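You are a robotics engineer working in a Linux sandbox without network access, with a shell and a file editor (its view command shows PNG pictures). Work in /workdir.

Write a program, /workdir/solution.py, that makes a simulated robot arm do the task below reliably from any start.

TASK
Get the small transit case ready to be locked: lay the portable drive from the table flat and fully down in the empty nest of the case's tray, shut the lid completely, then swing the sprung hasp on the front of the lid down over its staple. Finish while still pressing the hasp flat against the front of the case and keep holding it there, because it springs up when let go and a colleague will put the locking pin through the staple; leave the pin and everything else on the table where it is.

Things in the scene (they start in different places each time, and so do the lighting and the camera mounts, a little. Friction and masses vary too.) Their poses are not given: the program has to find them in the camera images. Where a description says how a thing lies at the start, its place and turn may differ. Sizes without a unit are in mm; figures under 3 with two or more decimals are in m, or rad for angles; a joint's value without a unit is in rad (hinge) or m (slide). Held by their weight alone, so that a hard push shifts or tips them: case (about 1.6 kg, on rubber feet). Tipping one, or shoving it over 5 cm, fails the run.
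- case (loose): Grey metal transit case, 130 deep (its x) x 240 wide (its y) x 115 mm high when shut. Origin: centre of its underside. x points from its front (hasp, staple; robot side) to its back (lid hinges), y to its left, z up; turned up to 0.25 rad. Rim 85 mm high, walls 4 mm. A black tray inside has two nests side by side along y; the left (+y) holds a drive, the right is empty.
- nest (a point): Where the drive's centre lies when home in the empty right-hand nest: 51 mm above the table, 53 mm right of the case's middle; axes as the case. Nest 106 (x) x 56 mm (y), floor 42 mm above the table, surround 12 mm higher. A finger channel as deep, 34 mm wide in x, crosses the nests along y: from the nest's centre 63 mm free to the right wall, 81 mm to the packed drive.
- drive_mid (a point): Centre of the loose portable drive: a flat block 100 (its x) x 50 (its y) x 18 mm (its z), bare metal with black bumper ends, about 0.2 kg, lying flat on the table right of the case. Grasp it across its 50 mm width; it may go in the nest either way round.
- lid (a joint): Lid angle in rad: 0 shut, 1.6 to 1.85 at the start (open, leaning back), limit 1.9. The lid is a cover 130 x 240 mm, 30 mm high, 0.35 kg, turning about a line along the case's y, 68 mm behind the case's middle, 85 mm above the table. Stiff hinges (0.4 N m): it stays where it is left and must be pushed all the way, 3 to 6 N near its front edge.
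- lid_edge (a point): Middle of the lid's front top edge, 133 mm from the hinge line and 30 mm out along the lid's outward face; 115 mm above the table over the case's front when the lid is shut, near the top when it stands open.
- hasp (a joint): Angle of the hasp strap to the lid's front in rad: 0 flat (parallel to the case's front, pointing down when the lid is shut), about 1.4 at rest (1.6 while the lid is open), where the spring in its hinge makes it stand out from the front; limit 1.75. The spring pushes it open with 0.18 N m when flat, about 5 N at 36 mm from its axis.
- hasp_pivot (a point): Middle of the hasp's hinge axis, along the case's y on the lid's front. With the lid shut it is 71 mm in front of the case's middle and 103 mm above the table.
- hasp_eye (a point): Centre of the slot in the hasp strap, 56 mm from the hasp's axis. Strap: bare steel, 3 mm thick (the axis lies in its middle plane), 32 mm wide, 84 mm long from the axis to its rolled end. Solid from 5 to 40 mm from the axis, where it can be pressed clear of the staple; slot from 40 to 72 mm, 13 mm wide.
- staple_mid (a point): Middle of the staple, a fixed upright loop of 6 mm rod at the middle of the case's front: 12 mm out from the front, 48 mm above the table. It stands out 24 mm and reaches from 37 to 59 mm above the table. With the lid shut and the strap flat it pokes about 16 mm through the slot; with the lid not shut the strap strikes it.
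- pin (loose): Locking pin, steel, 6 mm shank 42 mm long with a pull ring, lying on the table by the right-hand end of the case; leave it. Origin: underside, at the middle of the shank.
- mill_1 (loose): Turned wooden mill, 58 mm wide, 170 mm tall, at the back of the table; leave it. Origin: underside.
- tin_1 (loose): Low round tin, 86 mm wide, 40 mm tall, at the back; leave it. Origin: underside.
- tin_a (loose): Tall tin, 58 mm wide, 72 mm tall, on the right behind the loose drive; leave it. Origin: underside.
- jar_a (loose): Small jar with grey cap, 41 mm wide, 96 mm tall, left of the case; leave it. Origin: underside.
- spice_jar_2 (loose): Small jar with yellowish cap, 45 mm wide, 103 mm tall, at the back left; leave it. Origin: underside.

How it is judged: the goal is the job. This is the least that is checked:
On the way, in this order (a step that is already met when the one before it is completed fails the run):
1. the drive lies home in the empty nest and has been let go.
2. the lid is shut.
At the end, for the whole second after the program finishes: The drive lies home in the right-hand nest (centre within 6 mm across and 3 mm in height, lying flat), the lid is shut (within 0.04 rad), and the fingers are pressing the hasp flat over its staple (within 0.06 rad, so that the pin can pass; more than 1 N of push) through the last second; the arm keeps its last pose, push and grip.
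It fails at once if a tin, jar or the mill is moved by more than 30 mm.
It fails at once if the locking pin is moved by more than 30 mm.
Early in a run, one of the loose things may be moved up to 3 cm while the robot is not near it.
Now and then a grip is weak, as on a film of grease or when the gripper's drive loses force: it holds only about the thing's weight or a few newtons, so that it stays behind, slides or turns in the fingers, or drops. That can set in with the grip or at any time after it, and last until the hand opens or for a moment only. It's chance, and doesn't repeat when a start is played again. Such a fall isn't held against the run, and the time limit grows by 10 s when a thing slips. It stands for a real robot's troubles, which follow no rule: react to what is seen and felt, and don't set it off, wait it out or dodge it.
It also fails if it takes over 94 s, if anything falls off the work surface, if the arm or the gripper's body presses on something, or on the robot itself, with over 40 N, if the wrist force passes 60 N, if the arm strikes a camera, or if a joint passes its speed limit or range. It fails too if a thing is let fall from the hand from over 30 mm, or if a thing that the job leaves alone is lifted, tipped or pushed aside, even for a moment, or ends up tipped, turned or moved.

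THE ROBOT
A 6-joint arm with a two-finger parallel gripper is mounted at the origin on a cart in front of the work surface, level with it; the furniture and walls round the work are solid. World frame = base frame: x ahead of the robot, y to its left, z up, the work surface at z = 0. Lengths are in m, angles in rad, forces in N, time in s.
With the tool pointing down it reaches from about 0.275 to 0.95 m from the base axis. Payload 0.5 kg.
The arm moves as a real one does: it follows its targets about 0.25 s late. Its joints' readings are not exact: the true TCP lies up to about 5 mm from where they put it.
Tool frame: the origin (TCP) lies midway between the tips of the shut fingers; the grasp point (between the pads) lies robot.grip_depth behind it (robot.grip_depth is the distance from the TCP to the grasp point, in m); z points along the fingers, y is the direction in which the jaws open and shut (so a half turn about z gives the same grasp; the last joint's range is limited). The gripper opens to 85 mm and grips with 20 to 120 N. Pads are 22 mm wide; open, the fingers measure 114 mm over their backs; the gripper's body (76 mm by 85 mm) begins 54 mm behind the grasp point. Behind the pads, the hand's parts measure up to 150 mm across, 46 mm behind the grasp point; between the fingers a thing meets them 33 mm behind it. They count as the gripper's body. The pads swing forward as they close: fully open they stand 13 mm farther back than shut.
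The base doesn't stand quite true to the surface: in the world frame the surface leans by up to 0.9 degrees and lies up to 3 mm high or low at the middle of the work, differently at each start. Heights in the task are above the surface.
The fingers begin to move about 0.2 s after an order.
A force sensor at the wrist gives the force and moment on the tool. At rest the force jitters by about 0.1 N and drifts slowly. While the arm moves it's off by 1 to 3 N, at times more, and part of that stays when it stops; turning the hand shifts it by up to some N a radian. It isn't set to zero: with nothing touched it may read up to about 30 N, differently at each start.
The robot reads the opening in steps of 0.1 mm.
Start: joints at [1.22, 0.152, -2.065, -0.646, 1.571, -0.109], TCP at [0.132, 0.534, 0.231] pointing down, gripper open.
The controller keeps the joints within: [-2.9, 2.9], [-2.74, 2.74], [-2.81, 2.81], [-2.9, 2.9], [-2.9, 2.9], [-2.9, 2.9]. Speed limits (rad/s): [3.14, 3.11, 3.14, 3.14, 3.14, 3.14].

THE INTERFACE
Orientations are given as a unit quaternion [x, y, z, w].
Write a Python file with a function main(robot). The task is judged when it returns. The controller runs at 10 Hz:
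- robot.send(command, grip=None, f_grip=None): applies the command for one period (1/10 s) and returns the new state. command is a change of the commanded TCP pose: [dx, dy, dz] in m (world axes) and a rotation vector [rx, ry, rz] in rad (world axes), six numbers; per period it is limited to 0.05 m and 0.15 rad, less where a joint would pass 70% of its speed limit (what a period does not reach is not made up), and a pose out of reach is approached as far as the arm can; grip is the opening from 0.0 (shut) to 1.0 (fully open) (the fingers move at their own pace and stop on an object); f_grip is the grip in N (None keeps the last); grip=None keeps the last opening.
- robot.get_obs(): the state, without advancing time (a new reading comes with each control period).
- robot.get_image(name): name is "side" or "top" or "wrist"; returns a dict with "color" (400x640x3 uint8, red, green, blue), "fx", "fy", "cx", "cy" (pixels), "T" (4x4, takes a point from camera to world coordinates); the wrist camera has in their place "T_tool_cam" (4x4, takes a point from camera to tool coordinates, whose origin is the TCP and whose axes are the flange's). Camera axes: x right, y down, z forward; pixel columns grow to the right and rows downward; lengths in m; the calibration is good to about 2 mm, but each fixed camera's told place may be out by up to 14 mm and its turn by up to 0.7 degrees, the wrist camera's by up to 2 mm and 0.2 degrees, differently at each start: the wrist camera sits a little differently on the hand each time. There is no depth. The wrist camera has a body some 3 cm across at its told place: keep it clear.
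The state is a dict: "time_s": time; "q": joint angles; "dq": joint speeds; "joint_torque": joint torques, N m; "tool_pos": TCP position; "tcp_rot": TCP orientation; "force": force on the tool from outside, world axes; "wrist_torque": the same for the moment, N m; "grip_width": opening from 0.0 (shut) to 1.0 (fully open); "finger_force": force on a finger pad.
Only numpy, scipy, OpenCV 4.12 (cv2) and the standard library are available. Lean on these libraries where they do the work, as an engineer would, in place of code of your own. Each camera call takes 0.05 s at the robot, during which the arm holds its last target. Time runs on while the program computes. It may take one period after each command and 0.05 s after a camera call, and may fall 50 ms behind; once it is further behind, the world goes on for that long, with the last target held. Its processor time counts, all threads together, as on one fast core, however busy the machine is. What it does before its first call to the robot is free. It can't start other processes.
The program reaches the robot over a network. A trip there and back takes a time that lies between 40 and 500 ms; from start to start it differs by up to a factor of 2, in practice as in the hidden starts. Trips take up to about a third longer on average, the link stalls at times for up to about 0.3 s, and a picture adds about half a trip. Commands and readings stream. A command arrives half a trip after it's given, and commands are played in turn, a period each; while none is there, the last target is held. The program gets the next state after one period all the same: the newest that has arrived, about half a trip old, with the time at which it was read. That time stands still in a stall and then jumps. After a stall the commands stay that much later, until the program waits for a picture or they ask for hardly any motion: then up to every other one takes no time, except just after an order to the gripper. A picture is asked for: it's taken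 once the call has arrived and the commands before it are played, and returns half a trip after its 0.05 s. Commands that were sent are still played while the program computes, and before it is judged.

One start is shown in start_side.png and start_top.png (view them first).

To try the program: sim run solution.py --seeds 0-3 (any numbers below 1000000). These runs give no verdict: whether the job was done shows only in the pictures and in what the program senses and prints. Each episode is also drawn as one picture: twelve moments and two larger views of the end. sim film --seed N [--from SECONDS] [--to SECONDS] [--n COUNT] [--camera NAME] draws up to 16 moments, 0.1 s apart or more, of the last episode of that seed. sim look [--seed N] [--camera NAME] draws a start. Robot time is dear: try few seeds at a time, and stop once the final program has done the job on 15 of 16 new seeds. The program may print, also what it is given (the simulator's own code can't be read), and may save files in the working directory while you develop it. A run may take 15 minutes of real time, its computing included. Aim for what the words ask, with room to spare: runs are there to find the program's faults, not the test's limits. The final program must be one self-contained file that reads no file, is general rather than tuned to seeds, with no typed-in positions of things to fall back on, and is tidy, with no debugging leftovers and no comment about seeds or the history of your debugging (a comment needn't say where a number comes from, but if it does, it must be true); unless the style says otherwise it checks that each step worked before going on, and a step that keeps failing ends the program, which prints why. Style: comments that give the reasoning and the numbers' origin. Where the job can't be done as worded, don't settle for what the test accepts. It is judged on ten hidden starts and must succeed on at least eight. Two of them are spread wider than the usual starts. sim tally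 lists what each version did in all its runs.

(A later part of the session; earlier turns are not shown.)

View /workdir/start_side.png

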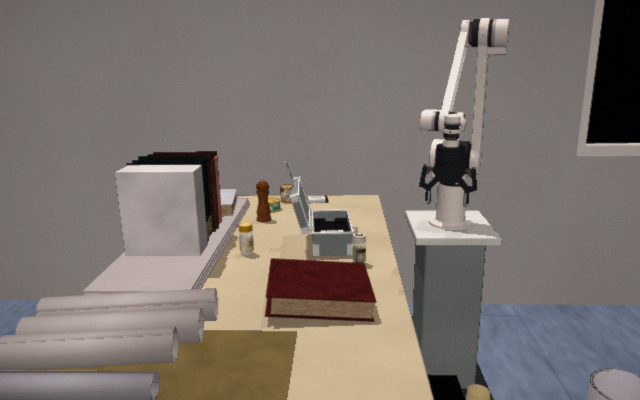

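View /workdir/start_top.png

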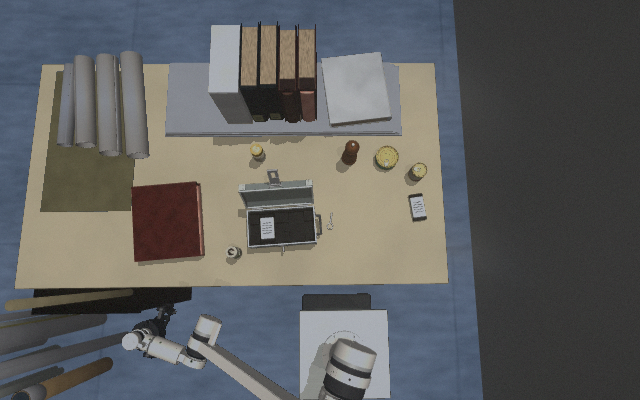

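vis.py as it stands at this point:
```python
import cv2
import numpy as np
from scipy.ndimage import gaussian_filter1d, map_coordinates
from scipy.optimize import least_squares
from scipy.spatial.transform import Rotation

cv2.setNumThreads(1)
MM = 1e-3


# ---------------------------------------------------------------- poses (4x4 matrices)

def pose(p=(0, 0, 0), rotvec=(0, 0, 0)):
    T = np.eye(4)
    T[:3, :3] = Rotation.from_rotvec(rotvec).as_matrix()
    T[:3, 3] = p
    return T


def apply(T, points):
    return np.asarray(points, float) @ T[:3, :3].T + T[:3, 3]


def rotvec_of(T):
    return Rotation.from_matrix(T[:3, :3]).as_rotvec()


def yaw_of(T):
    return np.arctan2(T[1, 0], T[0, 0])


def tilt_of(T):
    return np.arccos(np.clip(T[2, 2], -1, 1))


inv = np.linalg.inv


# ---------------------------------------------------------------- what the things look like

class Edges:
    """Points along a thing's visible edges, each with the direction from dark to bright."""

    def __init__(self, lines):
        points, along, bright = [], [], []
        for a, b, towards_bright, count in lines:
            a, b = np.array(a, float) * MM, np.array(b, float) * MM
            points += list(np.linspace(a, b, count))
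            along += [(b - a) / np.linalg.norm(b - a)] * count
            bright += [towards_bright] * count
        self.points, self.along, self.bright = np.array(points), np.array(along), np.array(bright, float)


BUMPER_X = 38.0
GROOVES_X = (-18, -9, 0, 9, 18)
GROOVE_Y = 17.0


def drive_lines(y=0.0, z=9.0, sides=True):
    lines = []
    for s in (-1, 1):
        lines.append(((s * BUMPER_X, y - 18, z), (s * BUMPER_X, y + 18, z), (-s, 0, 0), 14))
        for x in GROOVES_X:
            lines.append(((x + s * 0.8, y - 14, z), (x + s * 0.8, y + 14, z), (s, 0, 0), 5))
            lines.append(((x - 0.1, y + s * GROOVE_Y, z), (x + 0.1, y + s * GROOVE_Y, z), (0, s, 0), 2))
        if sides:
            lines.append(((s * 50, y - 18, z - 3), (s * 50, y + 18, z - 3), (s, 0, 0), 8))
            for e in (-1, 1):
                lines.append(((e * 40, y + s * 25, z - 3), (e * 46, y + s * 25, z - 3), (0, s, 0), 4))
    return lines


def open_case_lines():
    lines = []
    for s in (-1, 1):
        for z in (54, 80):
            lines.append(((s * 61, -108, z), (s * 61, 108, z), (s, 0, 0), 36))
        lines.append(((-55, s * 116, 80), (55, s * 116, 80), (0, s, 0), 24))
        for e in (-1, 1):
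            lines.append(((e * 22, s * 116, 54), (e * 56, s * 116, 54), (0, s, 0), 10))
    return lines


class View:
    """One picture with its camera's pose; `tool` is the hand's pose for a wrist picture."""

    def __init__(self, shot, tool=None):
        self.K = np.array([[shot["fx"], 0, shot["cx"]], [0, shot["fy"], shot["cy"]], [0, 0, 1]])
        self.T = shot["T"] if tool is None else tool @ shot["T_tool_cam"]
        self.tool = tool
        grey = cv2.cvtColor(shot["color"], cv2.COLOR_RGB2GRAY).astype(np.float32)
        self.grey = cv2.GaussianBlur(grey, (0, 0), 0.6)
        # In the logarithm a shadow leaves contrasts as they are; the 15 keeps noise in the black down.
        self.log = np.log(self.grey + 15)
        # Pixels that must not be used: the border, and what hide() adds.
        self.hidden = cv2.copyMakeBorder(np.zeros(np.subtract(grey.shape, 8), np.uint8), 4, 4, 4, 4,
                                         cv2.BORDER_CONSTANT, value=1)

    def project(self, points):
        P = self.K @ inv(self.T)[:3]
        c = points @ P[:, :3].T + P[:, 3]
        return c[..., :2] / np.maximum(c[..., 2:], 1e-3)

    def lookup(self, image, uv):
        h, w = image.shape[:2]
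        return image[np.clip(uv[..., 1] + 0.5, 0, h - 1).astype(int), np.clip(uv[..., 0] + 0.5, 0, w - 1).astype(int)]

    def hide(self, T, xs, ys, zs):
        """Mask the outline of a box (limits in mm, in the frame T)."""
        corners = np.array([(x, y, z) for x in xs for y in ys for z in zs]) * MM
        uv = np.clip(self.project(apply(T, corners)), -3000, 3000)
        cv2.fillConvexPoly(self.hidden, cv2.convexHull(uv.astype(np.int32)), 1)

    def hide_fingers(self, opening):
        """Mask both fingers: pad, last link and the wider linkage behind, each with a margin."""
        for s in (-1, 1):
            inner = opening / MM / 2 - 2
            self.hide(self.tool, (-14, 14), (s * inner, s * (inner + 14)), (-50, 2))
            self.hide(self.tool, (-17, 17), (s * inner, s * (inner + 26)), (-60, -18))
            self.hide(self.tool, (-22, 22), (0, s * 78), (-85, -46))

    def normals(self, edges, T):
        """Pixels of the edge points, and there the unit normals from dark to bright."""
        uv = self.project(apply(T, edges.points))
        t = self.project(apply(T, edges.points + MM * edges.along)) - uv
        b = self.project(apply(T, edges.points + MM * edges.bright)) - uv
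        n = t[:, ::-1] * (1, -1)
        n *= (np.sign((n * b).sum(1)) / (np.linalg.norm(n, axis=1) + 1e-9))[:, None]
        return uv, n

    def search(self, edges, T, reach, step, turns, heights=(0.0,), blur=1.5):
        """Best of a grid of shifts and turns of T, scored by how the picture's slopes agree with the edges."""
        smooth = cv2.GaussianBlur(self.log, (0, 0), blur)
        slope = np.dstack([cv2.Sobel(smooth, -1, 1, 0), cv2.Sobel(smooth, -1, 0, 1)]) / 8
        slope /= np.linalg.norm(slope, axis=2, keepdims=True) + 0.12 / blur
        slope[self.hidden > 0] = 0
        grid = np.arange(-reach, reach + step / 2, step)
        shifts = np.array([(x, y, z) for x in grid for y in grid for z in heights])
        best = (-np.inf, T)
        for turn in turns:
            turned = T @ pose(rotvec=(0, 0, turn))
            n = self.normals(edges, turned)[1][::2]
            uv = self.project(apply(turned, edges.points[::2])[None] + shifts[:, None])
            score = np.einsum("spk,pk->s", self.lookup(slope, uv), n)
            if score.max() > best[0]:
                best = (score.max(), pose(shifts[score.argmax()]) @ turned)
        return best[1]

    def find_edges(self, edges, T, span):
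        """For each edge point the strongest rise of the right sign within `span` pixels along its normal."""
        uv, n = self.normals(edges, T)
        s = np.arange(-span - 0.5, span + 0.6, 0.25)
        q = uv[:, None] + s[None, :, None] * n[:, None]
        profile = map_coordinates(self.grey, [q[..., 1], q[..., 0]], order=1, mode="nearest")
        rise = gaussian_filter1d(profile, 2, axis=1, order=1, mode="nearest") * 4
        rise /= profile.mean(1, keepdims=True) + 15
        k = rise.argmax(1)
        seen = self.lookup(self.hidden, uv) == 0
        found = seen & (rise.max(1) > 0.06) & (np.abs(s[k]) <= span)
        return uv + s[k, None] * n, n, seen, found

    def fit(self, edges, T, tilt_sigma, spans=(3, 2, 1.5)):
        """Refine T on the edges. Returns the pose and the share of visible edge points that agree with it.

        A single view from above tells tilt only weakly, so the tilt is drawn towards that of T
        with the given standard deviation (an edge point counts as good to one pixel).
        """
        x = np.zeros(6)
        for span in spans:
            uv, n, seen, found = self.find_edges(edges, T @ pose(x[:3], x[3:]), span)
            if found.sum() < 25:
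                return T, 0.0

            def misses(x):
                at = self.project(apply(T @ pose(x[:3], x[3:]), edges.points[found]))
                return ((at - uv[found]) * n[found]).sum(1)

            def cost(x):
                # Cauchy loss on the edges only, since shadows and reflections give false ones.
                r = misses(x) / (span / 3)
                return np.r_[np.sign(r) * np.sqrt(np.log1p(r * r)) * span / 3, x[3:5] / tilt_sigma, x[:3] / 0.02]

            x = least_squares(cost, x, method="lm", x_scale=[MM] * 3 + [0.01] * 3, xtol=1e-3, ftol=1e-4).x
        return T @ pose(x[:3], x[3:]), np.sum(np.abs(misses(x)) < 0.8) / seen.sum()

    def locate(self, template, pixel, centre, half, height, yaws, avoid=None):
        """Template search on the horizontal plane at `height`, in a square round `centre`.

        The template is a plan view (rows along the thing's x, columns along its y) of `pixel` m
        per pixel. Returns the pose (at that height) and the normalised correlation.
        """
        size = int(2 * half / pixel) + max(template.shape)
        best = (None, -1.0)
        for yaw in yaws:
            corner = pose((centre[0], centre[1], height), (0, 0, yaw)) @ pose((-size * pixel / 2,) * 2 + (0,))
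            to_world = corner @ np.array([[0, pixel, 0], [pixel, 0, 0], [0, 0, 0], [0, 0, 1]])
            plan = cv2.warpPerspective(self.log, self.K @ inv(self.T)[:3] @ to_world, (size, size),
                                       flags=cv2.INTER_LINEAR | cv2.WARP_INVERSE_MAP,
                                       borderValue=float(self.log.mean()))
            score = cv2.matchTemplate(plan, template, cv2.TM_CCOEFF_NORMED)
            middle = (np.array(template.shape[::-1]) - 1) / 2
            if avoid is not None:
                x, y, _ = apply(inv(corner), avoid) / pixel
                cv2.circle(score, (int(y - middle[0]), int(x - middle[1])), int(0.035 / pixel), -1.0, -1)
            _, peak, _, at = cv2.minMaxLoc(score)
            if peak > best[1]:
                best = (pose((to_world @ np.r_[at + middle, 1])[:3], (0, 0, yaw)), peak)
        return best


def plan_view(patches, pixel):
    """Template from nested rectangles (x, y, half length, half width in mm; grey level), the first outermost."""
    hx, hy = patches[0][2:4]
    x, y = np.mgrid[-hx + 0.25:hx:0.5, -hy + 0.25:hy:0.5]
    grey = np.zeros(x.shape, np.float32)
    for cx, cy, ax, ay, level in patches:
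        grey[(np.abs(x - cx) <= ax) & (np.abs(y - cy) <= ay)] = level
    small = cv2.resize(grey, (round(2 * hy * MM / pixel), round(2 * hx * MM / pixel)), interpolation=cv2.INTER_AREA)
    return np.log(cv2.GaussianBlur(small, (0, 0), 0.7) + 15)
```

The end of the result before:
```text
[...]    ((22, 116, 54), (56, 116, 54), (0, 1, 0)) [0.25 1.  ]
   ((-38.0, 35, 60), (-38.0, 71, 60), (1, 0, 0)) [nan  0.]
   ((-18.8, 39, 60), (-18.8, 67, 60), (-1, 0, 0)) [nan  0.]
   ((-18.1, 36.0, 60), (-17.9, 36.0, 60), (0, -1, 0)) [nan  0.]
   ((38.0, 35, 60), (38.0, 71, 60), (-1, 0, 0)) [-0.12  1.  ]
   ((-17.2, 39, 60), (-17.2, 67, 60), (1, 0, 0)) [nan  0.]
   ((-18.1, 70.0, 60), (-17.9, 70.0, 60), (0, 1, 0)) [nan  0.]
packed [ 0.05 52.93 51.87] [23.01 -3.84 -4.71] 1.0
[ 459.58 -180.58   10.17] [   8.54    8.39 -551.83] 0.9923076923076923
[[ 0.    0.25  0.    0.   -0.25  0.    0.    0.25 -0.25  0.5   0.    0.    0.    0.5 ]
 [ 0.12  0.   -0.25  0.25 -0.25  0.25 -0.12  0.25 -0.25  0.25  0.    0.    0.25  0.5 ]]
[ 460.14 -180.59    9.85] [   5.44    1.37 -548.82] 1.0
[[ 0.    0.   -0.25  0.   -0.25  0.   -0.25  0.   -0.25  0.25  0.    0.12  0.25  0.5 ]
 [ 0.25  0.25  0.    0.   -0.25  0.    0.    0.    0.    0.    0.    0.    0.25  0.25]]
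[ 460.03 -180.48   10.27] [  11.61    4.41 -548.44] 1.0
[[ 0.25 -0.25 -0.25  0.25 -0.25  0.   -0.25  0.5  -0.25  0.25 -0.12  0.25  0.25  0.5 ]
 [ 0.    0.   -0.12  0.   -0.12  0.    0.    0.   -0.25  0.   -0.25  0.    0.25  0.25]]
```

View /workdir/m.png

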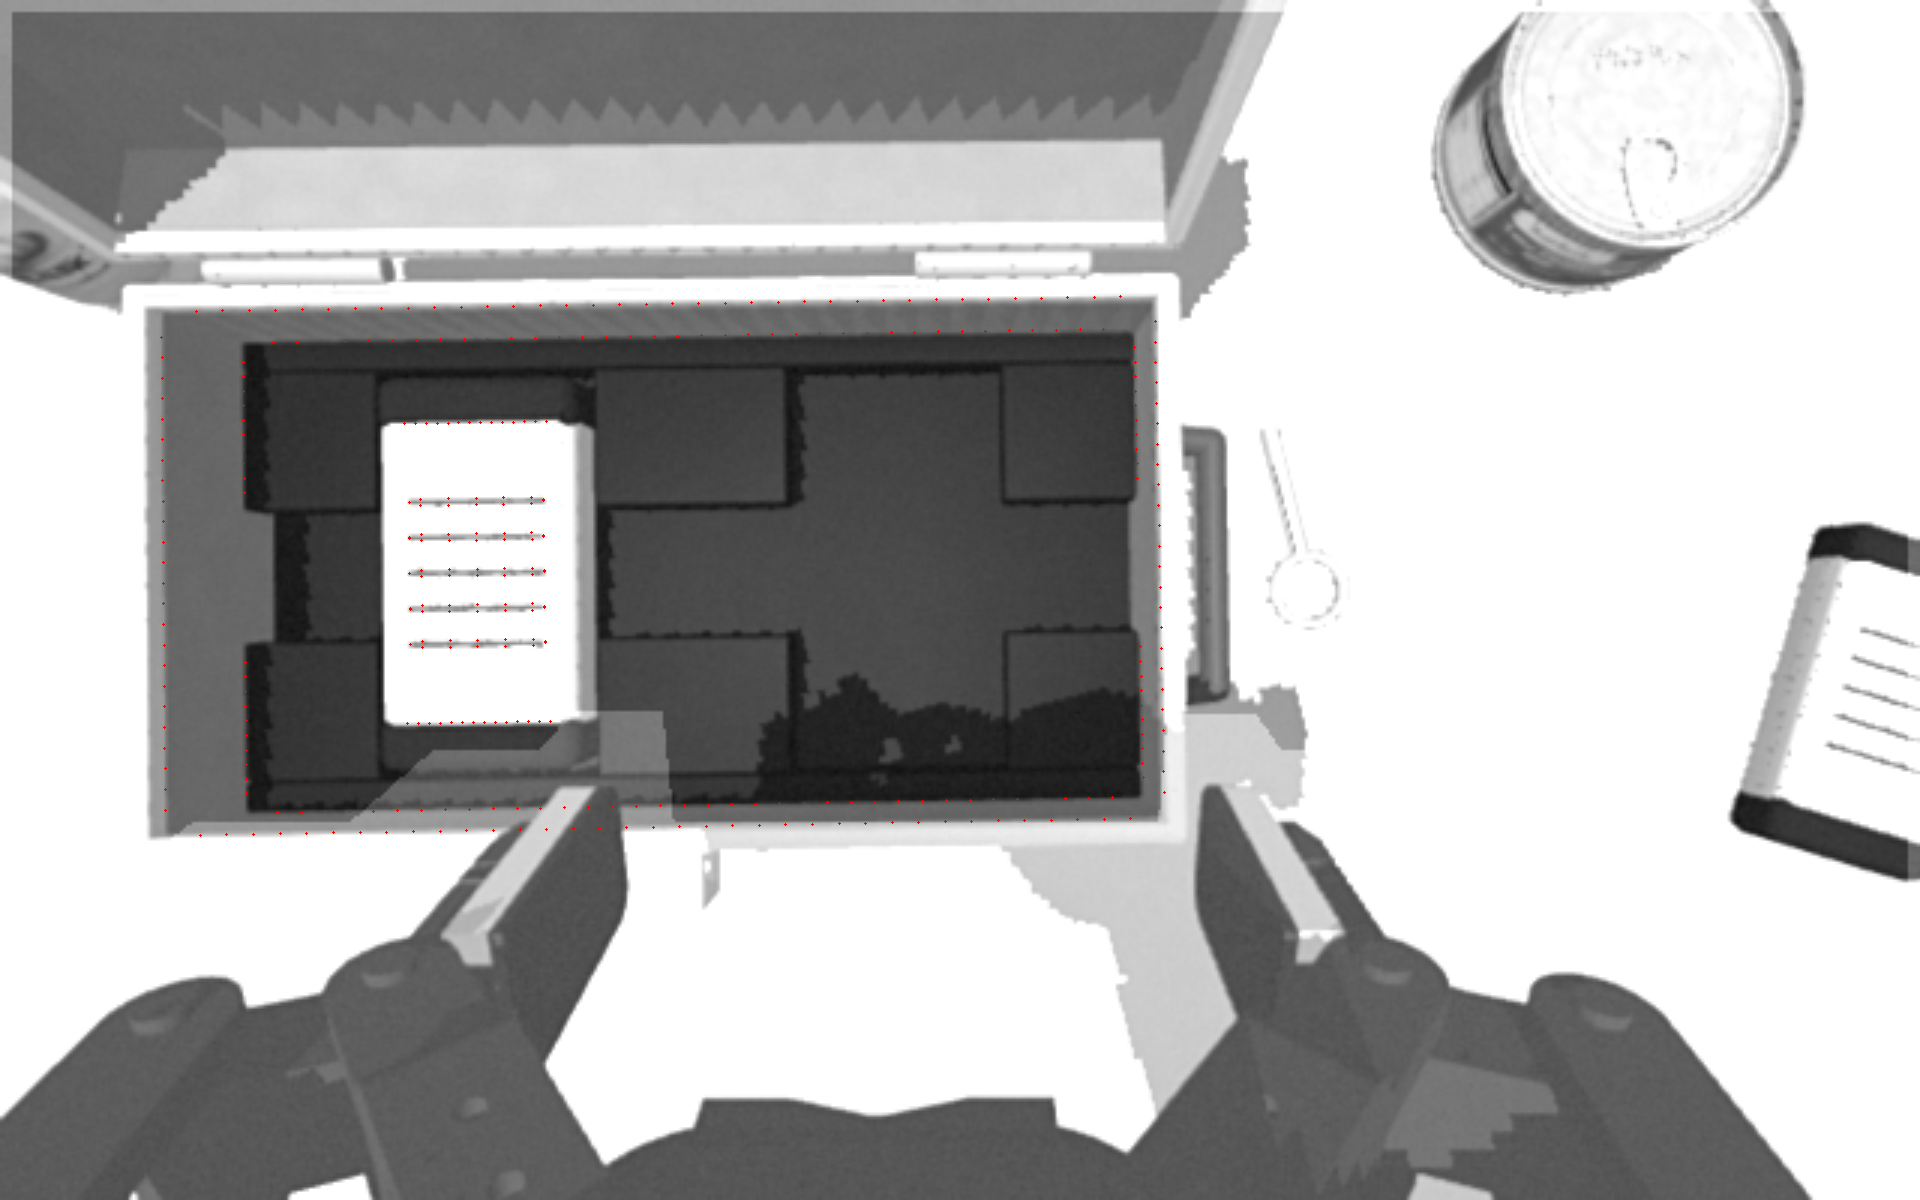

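```bash
cd /workdir; python3 - <<'E'
s=open('vis.py').read()
a=s.index('def open_case_lines');b=s.index('class View:')
s=s[:a]+'''def tray_lines():
    """Where the black tray meets the grey walls: the surround, and the ends of the finger channel."""
    lines = []
    for s in (-1, 1):
        lines.append(((s * 61, -108, 54), (s * 61, 108, 54), (s, 0, 0), 48))
        lines.append(((-11, s * 116, 42), (11, s * 116, 42), (0, s, 0), 6))
        for e in (-1, 1):
            lines.append(((e * 22, s * 116, 54), (e * 56, s * 116, 54), (0, s, 0), 12))
    return lines


def rim_lines():
    """Inner edge of the bright rim. Its place shifts a little with the light, so it is only searched for."""
    lines = []
    for s in (-1, 1):
        lines.append(((s * 61, -108, 82), (s * 61, 108, 82), (s, 0, 0), 36))
        lines.append(((-55, s * 116, 82), (55, s * 116, 82), (0, s, 0), 24))
    return lines


'''+s[b:]
s+='''

DRIVE_EDGES = Edges(drive_lines())
DRIVE_FACE = Edges(drive_lines(sides=False))
CASE_EDGES = Edges(tray_lines() + drive_lines(53, 60, sides=False))
CASE_SEARCH = Edges(tray_lines() + rim_lines() + drive_lines(53, 60, sides=False))

# Typical grey levels in the pictures: table 160, metal 210, black parts 25, the case's walls 80.
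DRIVE_PATCHES = [(0, 0, 50, 25, 25), (0, 0, BUMPER_X, 25, 210)] + [(x, 0, 0.8, GROOVE_Y, 40) for x in GROOVES_X]
TOP_PIXEL, WRIST_PIXEL = 3 * MM, 1.5 * MM
DRIVE_ON_TABLE = plan_view([(0, 0, 60, 36, 160)] + DRIVE_PATCHES, TOP_PIXEL)
DRIVE_CLOSE = plan_view([(0, 0, 48, 22.5, 25)] + DRIVE_PATCHES, WRIST_PIXEL)
CASE_FROM_ABOVE = plan_view([(0, 0, 69, 126, 160), (0, 0, 65, 120, 210), (0, 0, 61, 116, 25),
                             (0, 53, BUMPER_X, 25, 190)], TOP_PIXEL)
'''
open('vis.py','w').write(s)
E
for s in 6 7 8 9 10 11 12 13 14 15 16 17 18 19 20 21 22 23; do sim look --seed $s --camera top >/dev/null; done
cat > t4.py <<'E'
from vis import *
import pickle,time
np.set_printoptions(precision=3,suppress=True,linewidth=160)
D=pickle.load(open('d/p0.pkl','rb'));ims=[]
for i in list(range(1,7))+list(range(9,27)):
    c=dict(D['top']);im=cv2.imread(f'pics/look_{i}.png');c['color']=im[:,:,::-1].copy();v=View(c);t=time.time()
    C,a=v.locate(CASE_FROM_ABOVE,TOP_PIXEL,(.55,0),.42,.075,np.arange(-.4,.41,.05))
    Dr,b=v.locate(DRIVE_ON_TABLE,TOP_PIXEL,apply(C,(0,-.3,0)),.3,.018,np.arange(-1.5,1.6,.1),avoid=apply(C,(0,.053,0)))
    print(i,C[:2,3],round(yaw_of(C),2),round(a,2),Dr[:2,3],round(yaw_of(Dr),2),round(b,2),(inv(C)@Dr)[:2,3],round(time.time()-t,2))
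    im=cv2.resize(im,None,fx=1.5,fy=1.5)
    for T,x,y in((C,.065,.12),(Dr,.05,.025)):
        cv2.polylines(im,[(v.project(apply(T,[(x,y,0),(x,-y,0),(-x,-y,0),(-x,y,0)]))*1.5).astype(np.int32)],True,(0,0,255))
    ims.append(im[160:440,310:700])
cv2.imwrite('m.png',np.vstack([np.hstack(ims[i:i+4]) for i in range(0,24,4)]))
E
python3 t4.py
```

View /workdir/m.png

```text
1 [0.595 0.145] -0.25 0.95 [ 0.46  -0.168] -0.6 0.95 [-0.053 -0.336] 0.07
2 [0.595 0.121] 0.25 0.96 [ 0.585 -0.233] -0.3 0.87 [-0.097 -0.341] 0.06
3 [0.595 0.165] -0.15 0.91 [ 0.535 -0.202] 0.4 0.91 [-0.004 -0.371] 0.06
4 [0.606 0.121] 0.05 0.91 [ 0.383 -0.239] -0.7 0.94 [-0.24  -0.349] 0.06
5 [0.489 0.222] -0.2 0.94 [ 0.545 -0.161] 0.5 0.93 [ 0.131 -0.364] 0.06
6 [0.547 0.077] -0.1 0.9 [ 0.555 -0.178] 0.0 0.91 [ 0.033 -0.253] 0.06
9 [0.552 0.185] -0.1 0.92 [ 0.565 -0.228] -1.1 0.91 [ 0.054 -0.41 ] 0.06
10 [0.62  0.112] -0.1 0.91 [ 0.54  -0.212] 0.6 0.92 [-0.047 -0.33 ] 0.06
11 [0.566 0.112] 0.2 0.91 [ 0.534 -0.233] -0.2 0.93 [-0.1   -0.331] 0.06
12 [0.568 0.135] 0.15 0.83 [ 0.587 -0.237] 0.3 0.9 [-0.036 -0.371] 0.06
13 [0.523 0.094] -0.15 0.94 [ 0.527 -0.185] -0.1 0.89 [ 0.045 -0.275] 0.06
14 [0.512 0.148] -0.25 0.94 [ 0.383 -0.166] -1.0 0.91 [-0.048 -0.336] 0.06
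15 [0.434 0.282] -0.2 0.93 [ 0.571 -0.292] 1.1 0.92 [ 0.248 -0.535] 0.06
16 [0.519 0.158] -0.1 0.94 [ 0.512 -0.134] 0.6 0.93 [ 0.022 -0.291] 0.06
17 [0.535 0.155] 0.2 0.96 [ 0.579 -0.251] -1.0 0.91 [-0.038 -0.406] 0.06
18 [0.5   0.107] -0.2 0.91 [ 0.468 -0.26 ] 0.5 0.86 [ 0.041 -0.365] 0.07
19 [0.619 0.097] -0.05 0.89 [ 0.577 -0.23 ] -1.4 0.89 [-0.026 -0.329] 0.06
20 [0.584 0.111] -0.05 0.94 [ 0.395 -0.255] 0.7 0.91 [-0.17  -0.375] 0.06
21 [0.562 0.097] -0.2 0.93 [ 0.544 -0.257] 1.0 0.94 [ 0.053 -0.351] 0.06
22 [0.57  0.151] -0.2 0.93 [ 0.55  -0.288] 0.4 0.9 [ 0.068 -0.434] 0.06
23 [0.573 0.162] 0.05 0.94 [ 0.464 -0.179] 1.4 0.85 [-0.126 -0.335] 0.06
24 [0.548 0.144] -0.25 0.91 [ 0.528 -0.23 ] 0.9 0.85 [ 0.073 -0.367] 0.06
25 [0.547 0.085] 0.05 0.92 [ 0.571 -0.225] -0.6 0.92 [ 0.008 -0.312] 0.06
26 [0.571 0.202] -0.2 0.94 [ 0.563 -0.153] -1.0 0.88 [ 0.063 -0.35 ] 0.06
```

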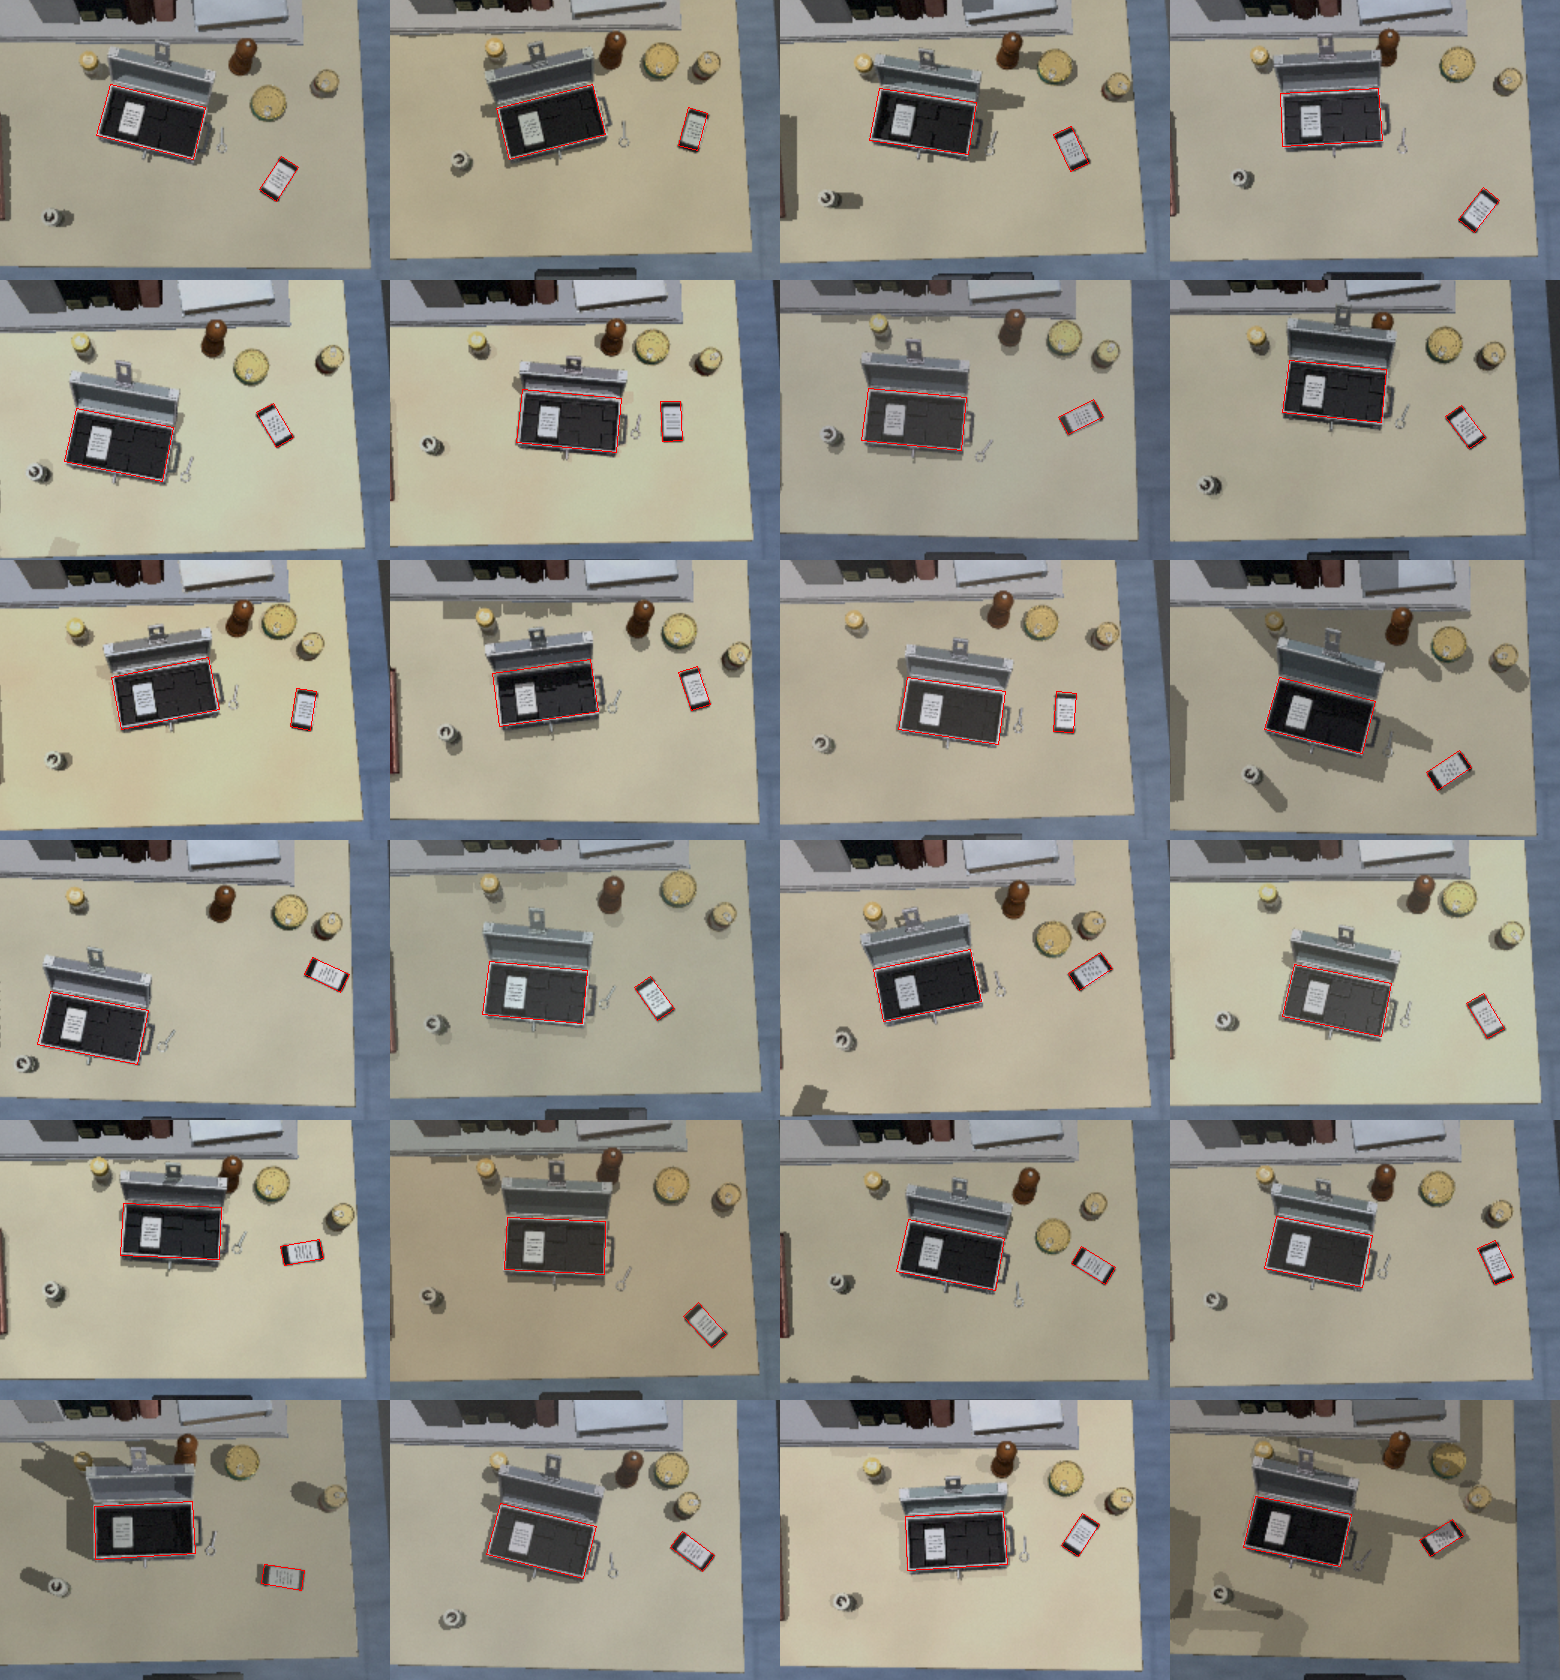

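```bash
cd /workdir; cat > task.py <<'E'


# ---------------------------------------------------------------- the arm

class Failed(Exception):
    """A step did not work and trying again will not help."""


class Slipped(Exception):
    """The drive is not in the fingers as it should be."""


FULL_OPENING = 85 * MM
# Leaning the hand 0.3 rad towards the robot makes the wrist camera look straight down, and keeps
# its body about 2 cm in front of the open lid at the nest. With the hand upright it would hit the lid.
LEAN = 0.3


def hand(frame, p, lean=LEAN):
    """Tool pose with the TCP at p (m) in `frame`, jaws along the frame's y, leaning towards its -x."""
    return frame @ pose(p, (0, -lean, 0)) @ pose(rotvec=(np.pi, 0, 0))


def level(T):
    """T with its tilt taken out."""
    return pose(T[:3, 3], (0, 0, yaw_of(T)))


def elbow_angle(T):
    """How far the elbow is folded at tool pose T. Link lengths were fitted to logged joints and poses."""
    upper, fore = 0.4367, 0.4097
    wrist = T[:3, 3] - 0.2134 * T[:3, 2]
    azimuth = np.arctan2(wrist[1], wrist[0]) - np.arcsin(min(1.0, 0.06 / np.hypot(*wrist[:2])))
    link = np.cross((-np.sin(azimuth), np.cos(azimuth), 0), T[:3, 2])
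    link /= -np.linalg.norm(link)
    span2 = np.sum((wrist - 0.1536 * link - (0, 0, 0.2596)) ** 2) - 0.06 ** 2
    return np.arccos(np.clip((span2 - upper ** 2 - fore ** 2) / (2 * upper * fore), -1, 1))


def within_reach(T):
    """T, moved away from the base if the elbow would come near its stop at 2.81 rad."""
    T = T.copy()
    while elbow_angle(T) > 2.77:
        T[:2, 3] *= 1 + MM / np.hypot(*T[:2, 3])
    return T


def between(A, B, s):
    T = pose(rotvec=s * rotvec_of(B @ inv(A))) @ A
    T[:3, 3] = A[:3, 3] + s * (B[:3, 3] - A[:3, 3])
    return T


class Arm:
    def __init__(self, robot):
        self.robot = robot
        self.obs = robot.get_obs()
        # The interface takes changes of the target only, so the target is kept here.
        self.target = self.tool
        self.watch = None

    @property
    def tool(self):
        return pose(self.obs["tool_pos"], Rotation.from_quat(self.obs["tcp_rot"]).as_rotvec())

    @property
    def opening(self):
        return self.obs["grip_width"] * FULL_OPENING

    @property
    def force(self):
        return np.array(self.obs["force"])

    @property
    def time(self):
        return self.obs["time_s"]

    def step(self, T=None, **grip):
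        T = self.target if T is None else T
        change = np.r_[T[:3, 3] - self.target[:3, 3], rotvec_of(T @ inv(self.target))]
        self.obs = self.robot.send(change, **grip)
        self.target = T
        if self.watch:
            self.watch()

    def wait(self, periods):
        """Hold still; returns the mean force."""
        forces = []
        for _ in range(periods):
            self.step()
            forces.append(self.force)
        return np.mean(forces, axis=0)

    def settle(self):
        """Wait until fresh readings show the arm at rest (it runs 0.25 s late, the link adds to that)."""
        self.wait(3)
        for _ in range(15):
            before, then = self.tool, self.time
            self.step()
            dt = self.time - then
            change = inv(before) @ self.tool
            if (dt > 0 and np.linalg.norm(change[:3, 3]) < 0.006 * dt and np.linalg.norm(rotvec_of(change)) < 0.02 * dt
                    and np.linalg.norm(self.tool[:3, 3] - self.target[:3, 3]) < 5 * MM):
                return

    def move(self, *goals, speed=0.3, turn_speed=0.9, stop=None):
        """Go through the poses with a smooth start and end. Returns False if stop() cut the move short."""
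        path = [self.target, *goals]
        legs = [max(np.linalg.norm(B[:3, 3] - A[:3, 3]) / speed, np.linalg.norm(rotvec_of(B @ inv(A))) / turn_speed, 1e-6)
                for A, B in zip(path, path[1:])]
        ends = np.r_[0, np.cumsum(legs)]
        # Constant speed, with the steps smoothed over three periods at both ends.
        steps = np.convolve(np.ones(int(np.ceil(ends[-1] * 10))), np.ones(3))
        for t in np.cumsum(steps) / steps.sum() * ends[-1]:
            i = min(np.searchsorted(ends, t, side="right"), len(legs)) - 1
            self.step(within_reach(between(path[i], path[i + 1], (t - ends[i]) / legs[i])))
            if stop and stop():
                return False
        return True

    def guarded(self, *goals, limit, **speeds):
        """Move and settle, but give way as soon as the force changes by `limit`. True if nothing was met."""
        zero = self.force

        def met():
            return np.linalg.norm(self.force - zero) > limit

        if self.move(*goals, stop=met, **speeds):
            for _ in range(4):
                self.step()
                if met():
                    break
            else:
                return True
        self.give_way()
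        return False

    def give_way(self):
        """Draw the target back to where the hand is, which takes the load off."""
        T = self.target.copy()
        lead = self.tool[:3, 3] - T[:3, 3]
        T[:3, 3] += lead * min(1.0, 0.03 / (np.linalg.norm(lead) + 1e-9))
        self.step(T)
        self.wait(3)

    def order_fingers(self, opening, force=None):
        self.step(grip=opening / FULL_OPENING, f_grip=force)

    def set_fingers(self, opening, force=None):
        """Order an opening and wait until the fingers are there or have stopped on something."""
        start = self.opening
        self.order_fingers(opening, force)
        for n in range(25):
            before, then = self.opening, self.time
            self.step()
            stopped = self.time > then and abs(self.opening - before) < 0.3 * MM
            if stopped and (abs(self.opening - start) > 2 * MM or abs(self.opening - opening) < MM or n > 9):
                return

    def aim(self, T):
        """The target that brings the resting hand to T, allowing for the millimetre or so it lags and sags."""
        T = T.copy()
        T[:3, 3] += np.clip(self.target[:3, 3] - self.tool[:3, 3], -MM, MM)
        return T

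    def look(self):
        self.settle()
        shot = self.robot.get_image("wrist")
        self.obs = self.robot.get_obs()
        view = View(shot, self.tool)
        view.hide_fingers(self.opening)
        return view


# ---------------------------------------------------------------- the job

NEST = pose((0, -53 * MM, 51 * MM))
PACKED_DRIVE = (0, 53 * MM, 51 * MM)
# TCP in the drive's frame when gripping. On a 50 mm thing the pads end 3 mm short of the TCP and the
# lean dips their corner 3 mm, so they stay 4 mm above the drive's underside and cover its centre.
GRIP = np.array([2, 0, -5]) * MM
# 7 mm of play on each side of the drive, and narrow enough for the finger channel.
GRIP_OPENING = 64 * MM
GRIP_FORCE = 60
# Drive centre when carried: its underside is 16 mm above the rim.
CARRY_HEIGHT = 110 * MM
GOOD_FIT = 0.55

HINGE = np.array([68, 0, 85]) * MM
HASP_PIVOT = np.array([-71, 0, 103]) * MM
PAD_HALF_WIDTH = 11 * MM


class Job:
    def __init__(self, robot):
        self.robot = robot
        self.arm = Arm(robot)
        self.case = None

    def say(self, text):
        print(f"{self.arm.time:5.1f} s  {text}")

    # ------------------------------------------------------------ finding things

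    def survey(self):
        """Rough places of the case and the drive from the top camera (good to 2 or 3 cm)."""
        view = View(self.robot.get_image("top"))
        # The square searched covers what the arm can reach ahead of it.
        self.case, score = view.locate(CASE_FROM_ABOVE, TOP_PIXEL, (0.55, 0), 0.42, 0.075, np.arange(-0.4, 0.41, 0.05))
        if score < 0.5:
            raise Failed("the top camera does not show the open case")
        self.case[2, 3] = 0
        return self.drive_from_top(view)

    def drive_from_top(self, view):
        drive, score = view.locate(DRIVE_ON_TABLE, TOP_PIXEL, apply(self.case, (0, -0.25, 0)), 0.4, 0.018,
                                   np.arange(-1.55, 1.6, 0.1), avoid=apply(self.case, PACKED_DRIVE))
        if score < 0.5:
            raise Failed("the top camera does not show the loose drive")
        return drive @ pose((0, 0, -9 * MM))

    def fit_case(self, view, reach):
        """Update the case's pose from a wrist picture; it may be `reach` away from the last estimate."""
        T = level(self.case)
        if reach > 5 * MM:
            T = view.search(CASE_SEARCH, T, reach, 3 * MM, np.arange(-0.12, 0.13, 0.03), blur=2.5)
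        T = view.search(CASE_SEARCH, T, 4 * MM, MM, np.arange(-0.02, 0.021, 0.01), np.arange(-9, 10, 3) * MM, blur=1.2)
        T, quality = view.fit(CASE_EDGES, T, tilt_sigma=0.004)
        if quality > GOOD_FIT:
            self.case = T
        return quality > GOOD_FIT

    def fit_drive(self, view, guess, edges, reach=4 * MM, pitches=(0.0,)):
        """Best fit of the drive near `guess`, tried from several pitches, or None."""
        best = (None, GOOD_FIT)
        for pitch in pitches:
            T = view.search(edges, guess @ pose(rotvec=(0, pitch, 0)), reach, MM, (-0.06, -0.03, 0, 0.03, 0.06),
                            np.arange(-12, 13, 4) * MM, blur=1.0)
            T, quality = view.fit(edges, T, tilt_sigma=0.08)
            if quality > best[1]:
                best = (T, quality)
            if quality > 0.9:
                break
        return best[0]

    def in_case(self, T):
        x, y, _ = apply(inv(self.case), T[:3, 3])
        return abs(x) < 0.07 and abs(y) < 0.125

    def look_at_case(self):
        for shift in (0.0, 0.02):
            self.arm.move(hand(level(self.case), (-0.065 - shift, -0.02, 0.19 + shift)), speed=0.4)
            if self.fit_case(self.arm.look(), reach=0.06):
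                return
        raise Failed("the wrist camera cannot make out the case")

    def spot_drive(self, view, near):
        """The drive's pose in a wrist picture, on the table or in the case, or None."""
        floor = self.case[2, 3]
        tops = (0.018, 0.066, 0.09) if np.linalg.norm((near - self.case)[:2, 3]) < 0.2 else (0.018,)
        finds = [view.locate(DRIVE_CLOSE, WRIST_PIXEL, near[:2, 3], 0.11, floor + top, np.arange(-1.55, 1.6, 0.1),
                             avoid=apply(self.case, PACKED_DRIVE)) for top in tops]
        for T, score in sorted(finds, key=lambda find: -find[1]):
            if score > 0.4:
                edges = DRIVE_FACE if self.in_case(T) else DRIVE_EDGES
                T = self.fit_drive(view, T @ pose((0, 0, -9 * MM)), edges, pitches=(0, 0.2, -0.2, 0.45, -0.45))
                if T is not None and np.linalg.norm(T[:3, 3] - apply(self.case, PACKED_DRIVE)) > 0.012:
                    return T
        return None

    def facing_away(self, drive):
        """Of the drive's two equal frames, the one whose x points away from the robot."""
        return drive if drive[:3, 0] @ self.case[:3, 0] > -0.1 else drive @ pose(rotvec=(0, 0, np.pi))

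    def travel(self, goal):
        """Go to a pose over the table or the case, above the rim and well in front of the open lid."""
        here, there = apply(inv(self.case), [self.arm.target[:3, 3], goal[:3, 3]])
        way = []
        if (here[1] > -0.13) != (there[1] > -0.13):
            way.append(hand(level(self.case), (-0.05, -0.17, max(here[2], there[2], 0.12))))
        self.arm.move(*way, goal, speed=0.35)

    def look_at_drive(self, guess):
        """Measure the drive from above. If it is not near `guess`, ask the top camera where it is."""
        for attempt in range(3):
            if np.linalg.norm((guess - self.case)[:2, 3]) < 0.16:
                self.travel(hand(level(self.case), (-0.045, -0.06, 0.16)))
                view = self.arm.look()
                self.fit_case(view, reach=0.012)
            else:
                self.travel(hand(level(self.facing_away(guess)), (-0.035, 0, 0.11)))
                view = self.arm.look()
            drive = self.spot_drive(view, guess)
            if drive is not None:
                # Keep the hand's present heading if the drive lies nearly that way.
                if abs(drive[:3, 0] @ view.tool[:3, 0]) < 0.8:
                    return self.facing_away(drive)
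                return drive if drive[:3, 0] @ view.tool[:3, 0] > 0 else drive @ pose(rotvec=(0, 0, np.pi))
            self.say("drive not seen from the wrist; clearing the top camera's view")
            self.travel(hand(level(self.case), (-0.14, 0.1, 0.2)))
            self.arm.settle()
            guess = self.drive_from_top(View(self.robot.get_image("top")))
        raise Failed("the drive cannot be found")

    def is_home(self, drive):
        """Within the nest's 3 mm of play and down: on the surround it would be 6 mm or more up, and tilted."""
        off = inv(self.case @ NEST) @ drive
        x, y, z = np.abs(off[:3, 3])
        self.say(f"drive from home: {np.round(off[:3, 3] / MM, 1)} mm, tilt {tilt_of(off):.3f} rad")
        return x < 4.5 * MM and y < 4.5 * MM and z < 3.5 * MM and tilt_of(off) < 0.1

    # ------------------------------------------------------------ the drive

    def check_grip(self):
        if not 44 * MM < self.arm.opening < 56 * MM:
            raise Slipped(f"the fingers are {self.arm.opening / MM:.1f} mm apart")

    def see_held(self, view, held):
        """The drive's pose in the tool frame, provided it is still properly between the pads."""
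        drive = self.fit_drive(view, view.tool @ held, DRIVE_FACE, reach=6 * MM, pitches=(0, 0.2, -0.2))
        if drive is None:
            raise Slipped("the drive is not where it was in the hand")
        off = hand(np.eye(4), GRIP) @ inv(view.tool) @ drive
        self.say(f"drive in hand: {np.round(off[:3, 3] / MM, 1)} mm, turn {np.round(rotvec_of(off), 3)} rad")
        # Further along the drive, the fingers would miss the channel; lower, little of the pads is on it.
        if abs(off[0, 3]) > 5 * MM or off[2, 3] < -7 * MM or tilt_of(off) > 0.22:
            raise Slipped("the drive has moved in the fingers")
        return inv(view.tool) @ drive

    def pick(self, drive):
        """Grip the drive and lift it a little. Returns its pose in the tool frame."""
        arm = self.arm
        frame = level(drive)
        if not arm.guarded(hand(frame, GRIP + (0, 0, 0.035)), limit=12, speed=0.15):
            raise Slipped("the hand met something above the drive")
        arm.settle()
        if not arm.guarded(arm.aim(hand(frame, GRIP)), limit=6, speed=0.04):
            if arm.tool[2, 3] - apply(frame, GRIP)[2] > 7 * MM:
                raise Slipped("the fingers met something beside the drive")
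            arm.move(pose((0, 0, MM)) @ arm.target)
        arm.set_fingers(0, GRIP_FORCE)
        self.check_grip()
        held = inv(arm.tool) @ drive
        arm.watch = self.check_grip
        # A weak grip shows here, before the drive is high enough to fall far.
        arm.move(pose((0, 0, 0.018)) @ arm.target, speed=0.08)
        return self.see_held(arm.look(), held)

    def over_nest(self, held, height):
        """Tool pose that holds the drive `height` above home.

        A drive that has pitched in the fingers is left so, as the hand has no room to lean much
        otherwise; it levels itself on the nest's floor.
        """
        T = hand(self.case @ NEST, (0, 0, height))
        T = pose(rotvec=(0, 0, yaw_of(self.case) - yaw_of(T @ held))) @ T
        T[:3, 3] += apply(self.case @ NEST, (0, 0, height)) - (T @ held)[:3, 3]
        return T

    def line_up(self, held, reach):
        """See drive and case in one picture, so that errors of the arm and the camera mount cancel."""
        view = self.arm.look()
        held = self.see_held(view, held)
        view.hide(view.tool @ held, (-53, 53), (-28, 28), (-9, 9))
        if not self.fit_case(view, reach):
            self.say("case not made out; keeping its last pose")
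        return held

    def place(self, held):
        arm = self.arm
        above = self.over_nest(held, CARRY_HEIGHT - NEST[2, 3])
        lifted = arm.target.copy()
        lifted[2, 3] = above[2, 3]
        way = [lifted]
        if not self.in_case(lifted):
            # Come in from the side, squared to the case and 2 cm forward, well clear of the lid.
            side = max(-0.17, apply(inv(self.case @ NEST), lifted[:3, 3])[1])
            way.append(pose(self.case[:3, :3] @ (-0.02, side, 0)) @ above)
        arm.move(*way, above, speed=0.25)
        held = self.line_up(held, reach=0.04)
        # Second look with the drive's underside 8 mm above the surround.
        if not arm.guarded(arm.aim(self.over_nest(held, 0.05)), self.over_nest(held, 0.02), limit=8, speed=0.06):
            raise Slipped("the drive met something on the way into the case")
        for attempt in range(3):
            held = self.line_up(held, reach=0.004)
            goal = arm.aim(self.over_nest(held, 0))
            arm.move(pose((0, 0, 0.016)) @ goal, speed=0.04)
            arm.guarded(pose((0, 0, -3 * MM)) @ goal, limit=5, speed=0.015)
            height = (inv(self.case @ NEST) @ arm.tool @ held)[2, 3]
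            self.say(f"drive set down {height / MM:.1f} mm above home")
            # Caught on the surround it would stop 12 mm up.
            if height < 7 * MM:
                return
            arm.move(self.over_nest(held, 0.02), speed=0.05)
        raise Slipped("the drive will not go into the nest")

    def set_down(self):
        """Lower a badly held drive until it rests on something, so that it is not dropped."""
        arm = self.arm
        arm.settle()
        if arm.opening > 40 * MM:
            low = arm.target.copy()
            low[2, 3] = min(low[2, 3], self.case[2, 3] + 6 * MM)
            arm.guarded(low, limit=5, speed=0.04)

    def let_go(self):
        arm = self.arm
        arm.watch = None
        if arm.opening < 40 * MM:
            arm.move(pose((0, 0, 0.02)) @ arm.target, speed=0.1)
        arm.set_fingers(GRIP_OPENING)
        up = arm.target.copy()
        up[2, 3] = max(up[2, 3], self.case[2, 3] + 0.115)
        arm.move(up, speed=0.15)

    def pack_drive(self, guess):
        arm = self.arm
        for attempt in range(5):
            drive = self.look_at_drive(guess)
            if self.in_case(drive) and self.is_home(drive):
                return
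            if attempt == 4:
                break
            try:
                self.place(self.pick(drive))
                guess = self.case @ NEST
            except Slipped as why:
                self.say(f"trying again: {why}")
                arm.watch = None
                guess = level(arm.tool)
                guess[2, 3] = self.case[2, 3] + 9 * MM
                self.set_down()
            self.let_go()
        raise Failed("the drive is not home after four tries")

    # ------------------------------------------------------------ the lid

    def pushing_lid(self, angle, back=0.0):
        """Tool pose with the shut fingers on the lid's outer face, 16 mm past its edge, `back` away from it.

        The hand works 92 mm right of the middle, so that its knuckles (64 mm out) pass the hasp
        (16 mm out). The fingertips stay above 188 mm behind the lid, which clears the 170 mm mill.
        """
        lean = 0.2
        along = np.array([-np.cos(angle), 0, np.sin(angle)])
        out = np.array([np.sin(angle), 0, np.cos(angle)])
        edge = HINGE + 0.133 * along + (0.030 + back) * out + (0, -0.092, 0)
        # While the lid stands steeper than the fingers, their side meets its edge; later their corner meets its face.
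        slope = min(angle, np.pi / 2 - lean)
        corner = edge - 0.016 * np.array([-np.cos(slope), 0, np.sin(slope)])
        return hand(self.case, corner + PAD_HALF_WIDTH * np.array([np.cos(lean), 0, np.sin(lean)]), lean)

    def shut_lid(self):
        arm = self.arm
        arm.order_fingers(0, GRIP_FORCE)
        behind = pose(self.case[:3, 0] * 0.012) @ self.pushing_lid(1.85)
        # Over the top of the lid (221 mm at most), a little further from the hasp.
        over = pose(self.case[:3, :3] @ (0, -0.015, 0.055)) @ behind
        front = pose(self.case[:3, 0] * -0.17) @ over
        arm.move(front, over, speed=0.25)
        arm.settle()
        if not arm.guarded(behind, limit=7, speed=0.07):
            raise Failed("the fingers met something behind the lid")
        arc = [self.pushing_lid(angle) for angle in np.linspace(1.85, 0.06, 24)]
        if not arm.guarded(*arc, limit=16, speed=0.07):
            raise Failed("the lid is jammed")
        arm.guarded(self.pushing_lid(0, back=-0.008), limit=10, speed=0.012)
        gap = (inv(self.case) @ arm.tool)[2, 3] - (inv(self.case) @ self.pushing_lid(0))[2, 3]
        self.say(f"lid pressed down to {gap / MM:.1f} mm above shut")
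        arm.move(pose((0, 0, 0.04)) @ arm.target, speed=0.15)

    # ------------------------------------------------------------ the hasp

    def pushing_hasp(self, angle, radius, back=0.0, lean=0.35):
        """Tool pose with the fingertips' upper corner on the strap, `radius` from its axis, `back` away from it."""
        along = np.array([-np.sin(angle), 0, -np.cos(angle)])
        out = np.array([-np.cos(angle), 0, np.sin(angle)])
        corner = HASP_PIVOT + radius * along + (1.5 * MM + back) * out
        return hand(self.case, corner - PAD_HALF_WIDTH * np.array([np.cos(lean), 0, np.sin(lean)]), lean)

    def press_hasp(self):
        arm = self.arm
        arm.move(hand(self.case, (-0.09, 0, 0.19)))
        arm.look()
        arm.move(hand(self.case, (-0.10, 0, 0.135)))
        arm.look()
        arm.move(self.pushing_hasp(1.5, 0.026, back=0.012), speed=0.1)
        arm.settle()
        zero = arm.wait(3)
        arc = [self.pushing_hasp(a, r) for a, r in zip(np.linspace(1.5, 0.15, 14), np.linspace(0.026, 0.031, 14))]
        arm.guarded(*arc, limit=14, speed=0.025)
        for k in range(14):
            arm.step(self.pushing_hasp(0, 0.0315, back=(4 - 0.7 * k) * MM))
            arm.wait(3)
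            print(k, (arm.wait(2) - zero) @ self.case[:3, :3], (inv(self.case) @ arm.tool)[:3, 3] / MM, (inv(self.case) @ arm.target)[:3, 3] / MM)
        arm.look()
        for k in range(4):
            print(k, (arm.wait(5) - zero) @ self.case[:3, :3], (inv(self.case) @ arm.tool)[:3, 3] / MM)

    def run(self):
        arm = self.arm
        drive = self.survey()
        arm.order_fingers(GRIP_OPENING, GRIP_FORCE)
        self.look_at_case()
        self.pack_drive(drive)
        self.shut_lid()
        self.press_hasp()


def main(robot):
    job = Job(robot)
    try:
        job.run()
    except Failed as why:
        job.say(f"giving up: {why}")
E
cat > rec.py <<'E'


_main = main
def main(robot):
    import pickle, traceback
    np.set_printoptions(precision=2, suppress=True, linewidth=150)
    class Rec:
        def __init__(s): s.L=[]; s.P=[]; s.grip_depth=robot.grip_depth
        def get_obs(s): return robot.get_obs()
        def send(s,c,**k):
            o=robot.send(c,**k); s.L.append((o,np.array(c),k)); return o
        def get_image(s,n):
            c=robot.get_image(n); s.P.append((n,c,robot.get_obs())); return c
    r=Rec()
    try: _main(r)
    except Exception: print(traceback.format_exc())
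    name='d/r%d.pkl'%(int(r.P[0][1]['fx']*1e4)%100000); print(name)
    pickle.dump((r.L,r.P),open(name,'wb'))
E
cat > mk.sh <<'E'
cat head.py vis.py task.py > solution.py; cat solution.py rec.py > dev.py
E
touch head.py; sh mk.sh; python3 -c "
from solution import *
import pickle
L,P=pickle.load(open('d/p1.pkl','rb'))
print(max(abs(elbow_angle(pose(o['tool_pos'],Rotation.from_quat(o['tcp_rot']).as_rotvec()))+o['q'][2]) for o,_,_ in L))
print(hand(np.eye(4),(0,0,0)).round(2))"
```

```text
4.930160326166444e-05
[[ 0.96 -0.    0.3   0.  ]
 [ 0.   -1.   -0.    0.  ]
 [ 0.3   0.   -0.96  0.  ]
 [ 0.    0.    0.    1.  ]]
```

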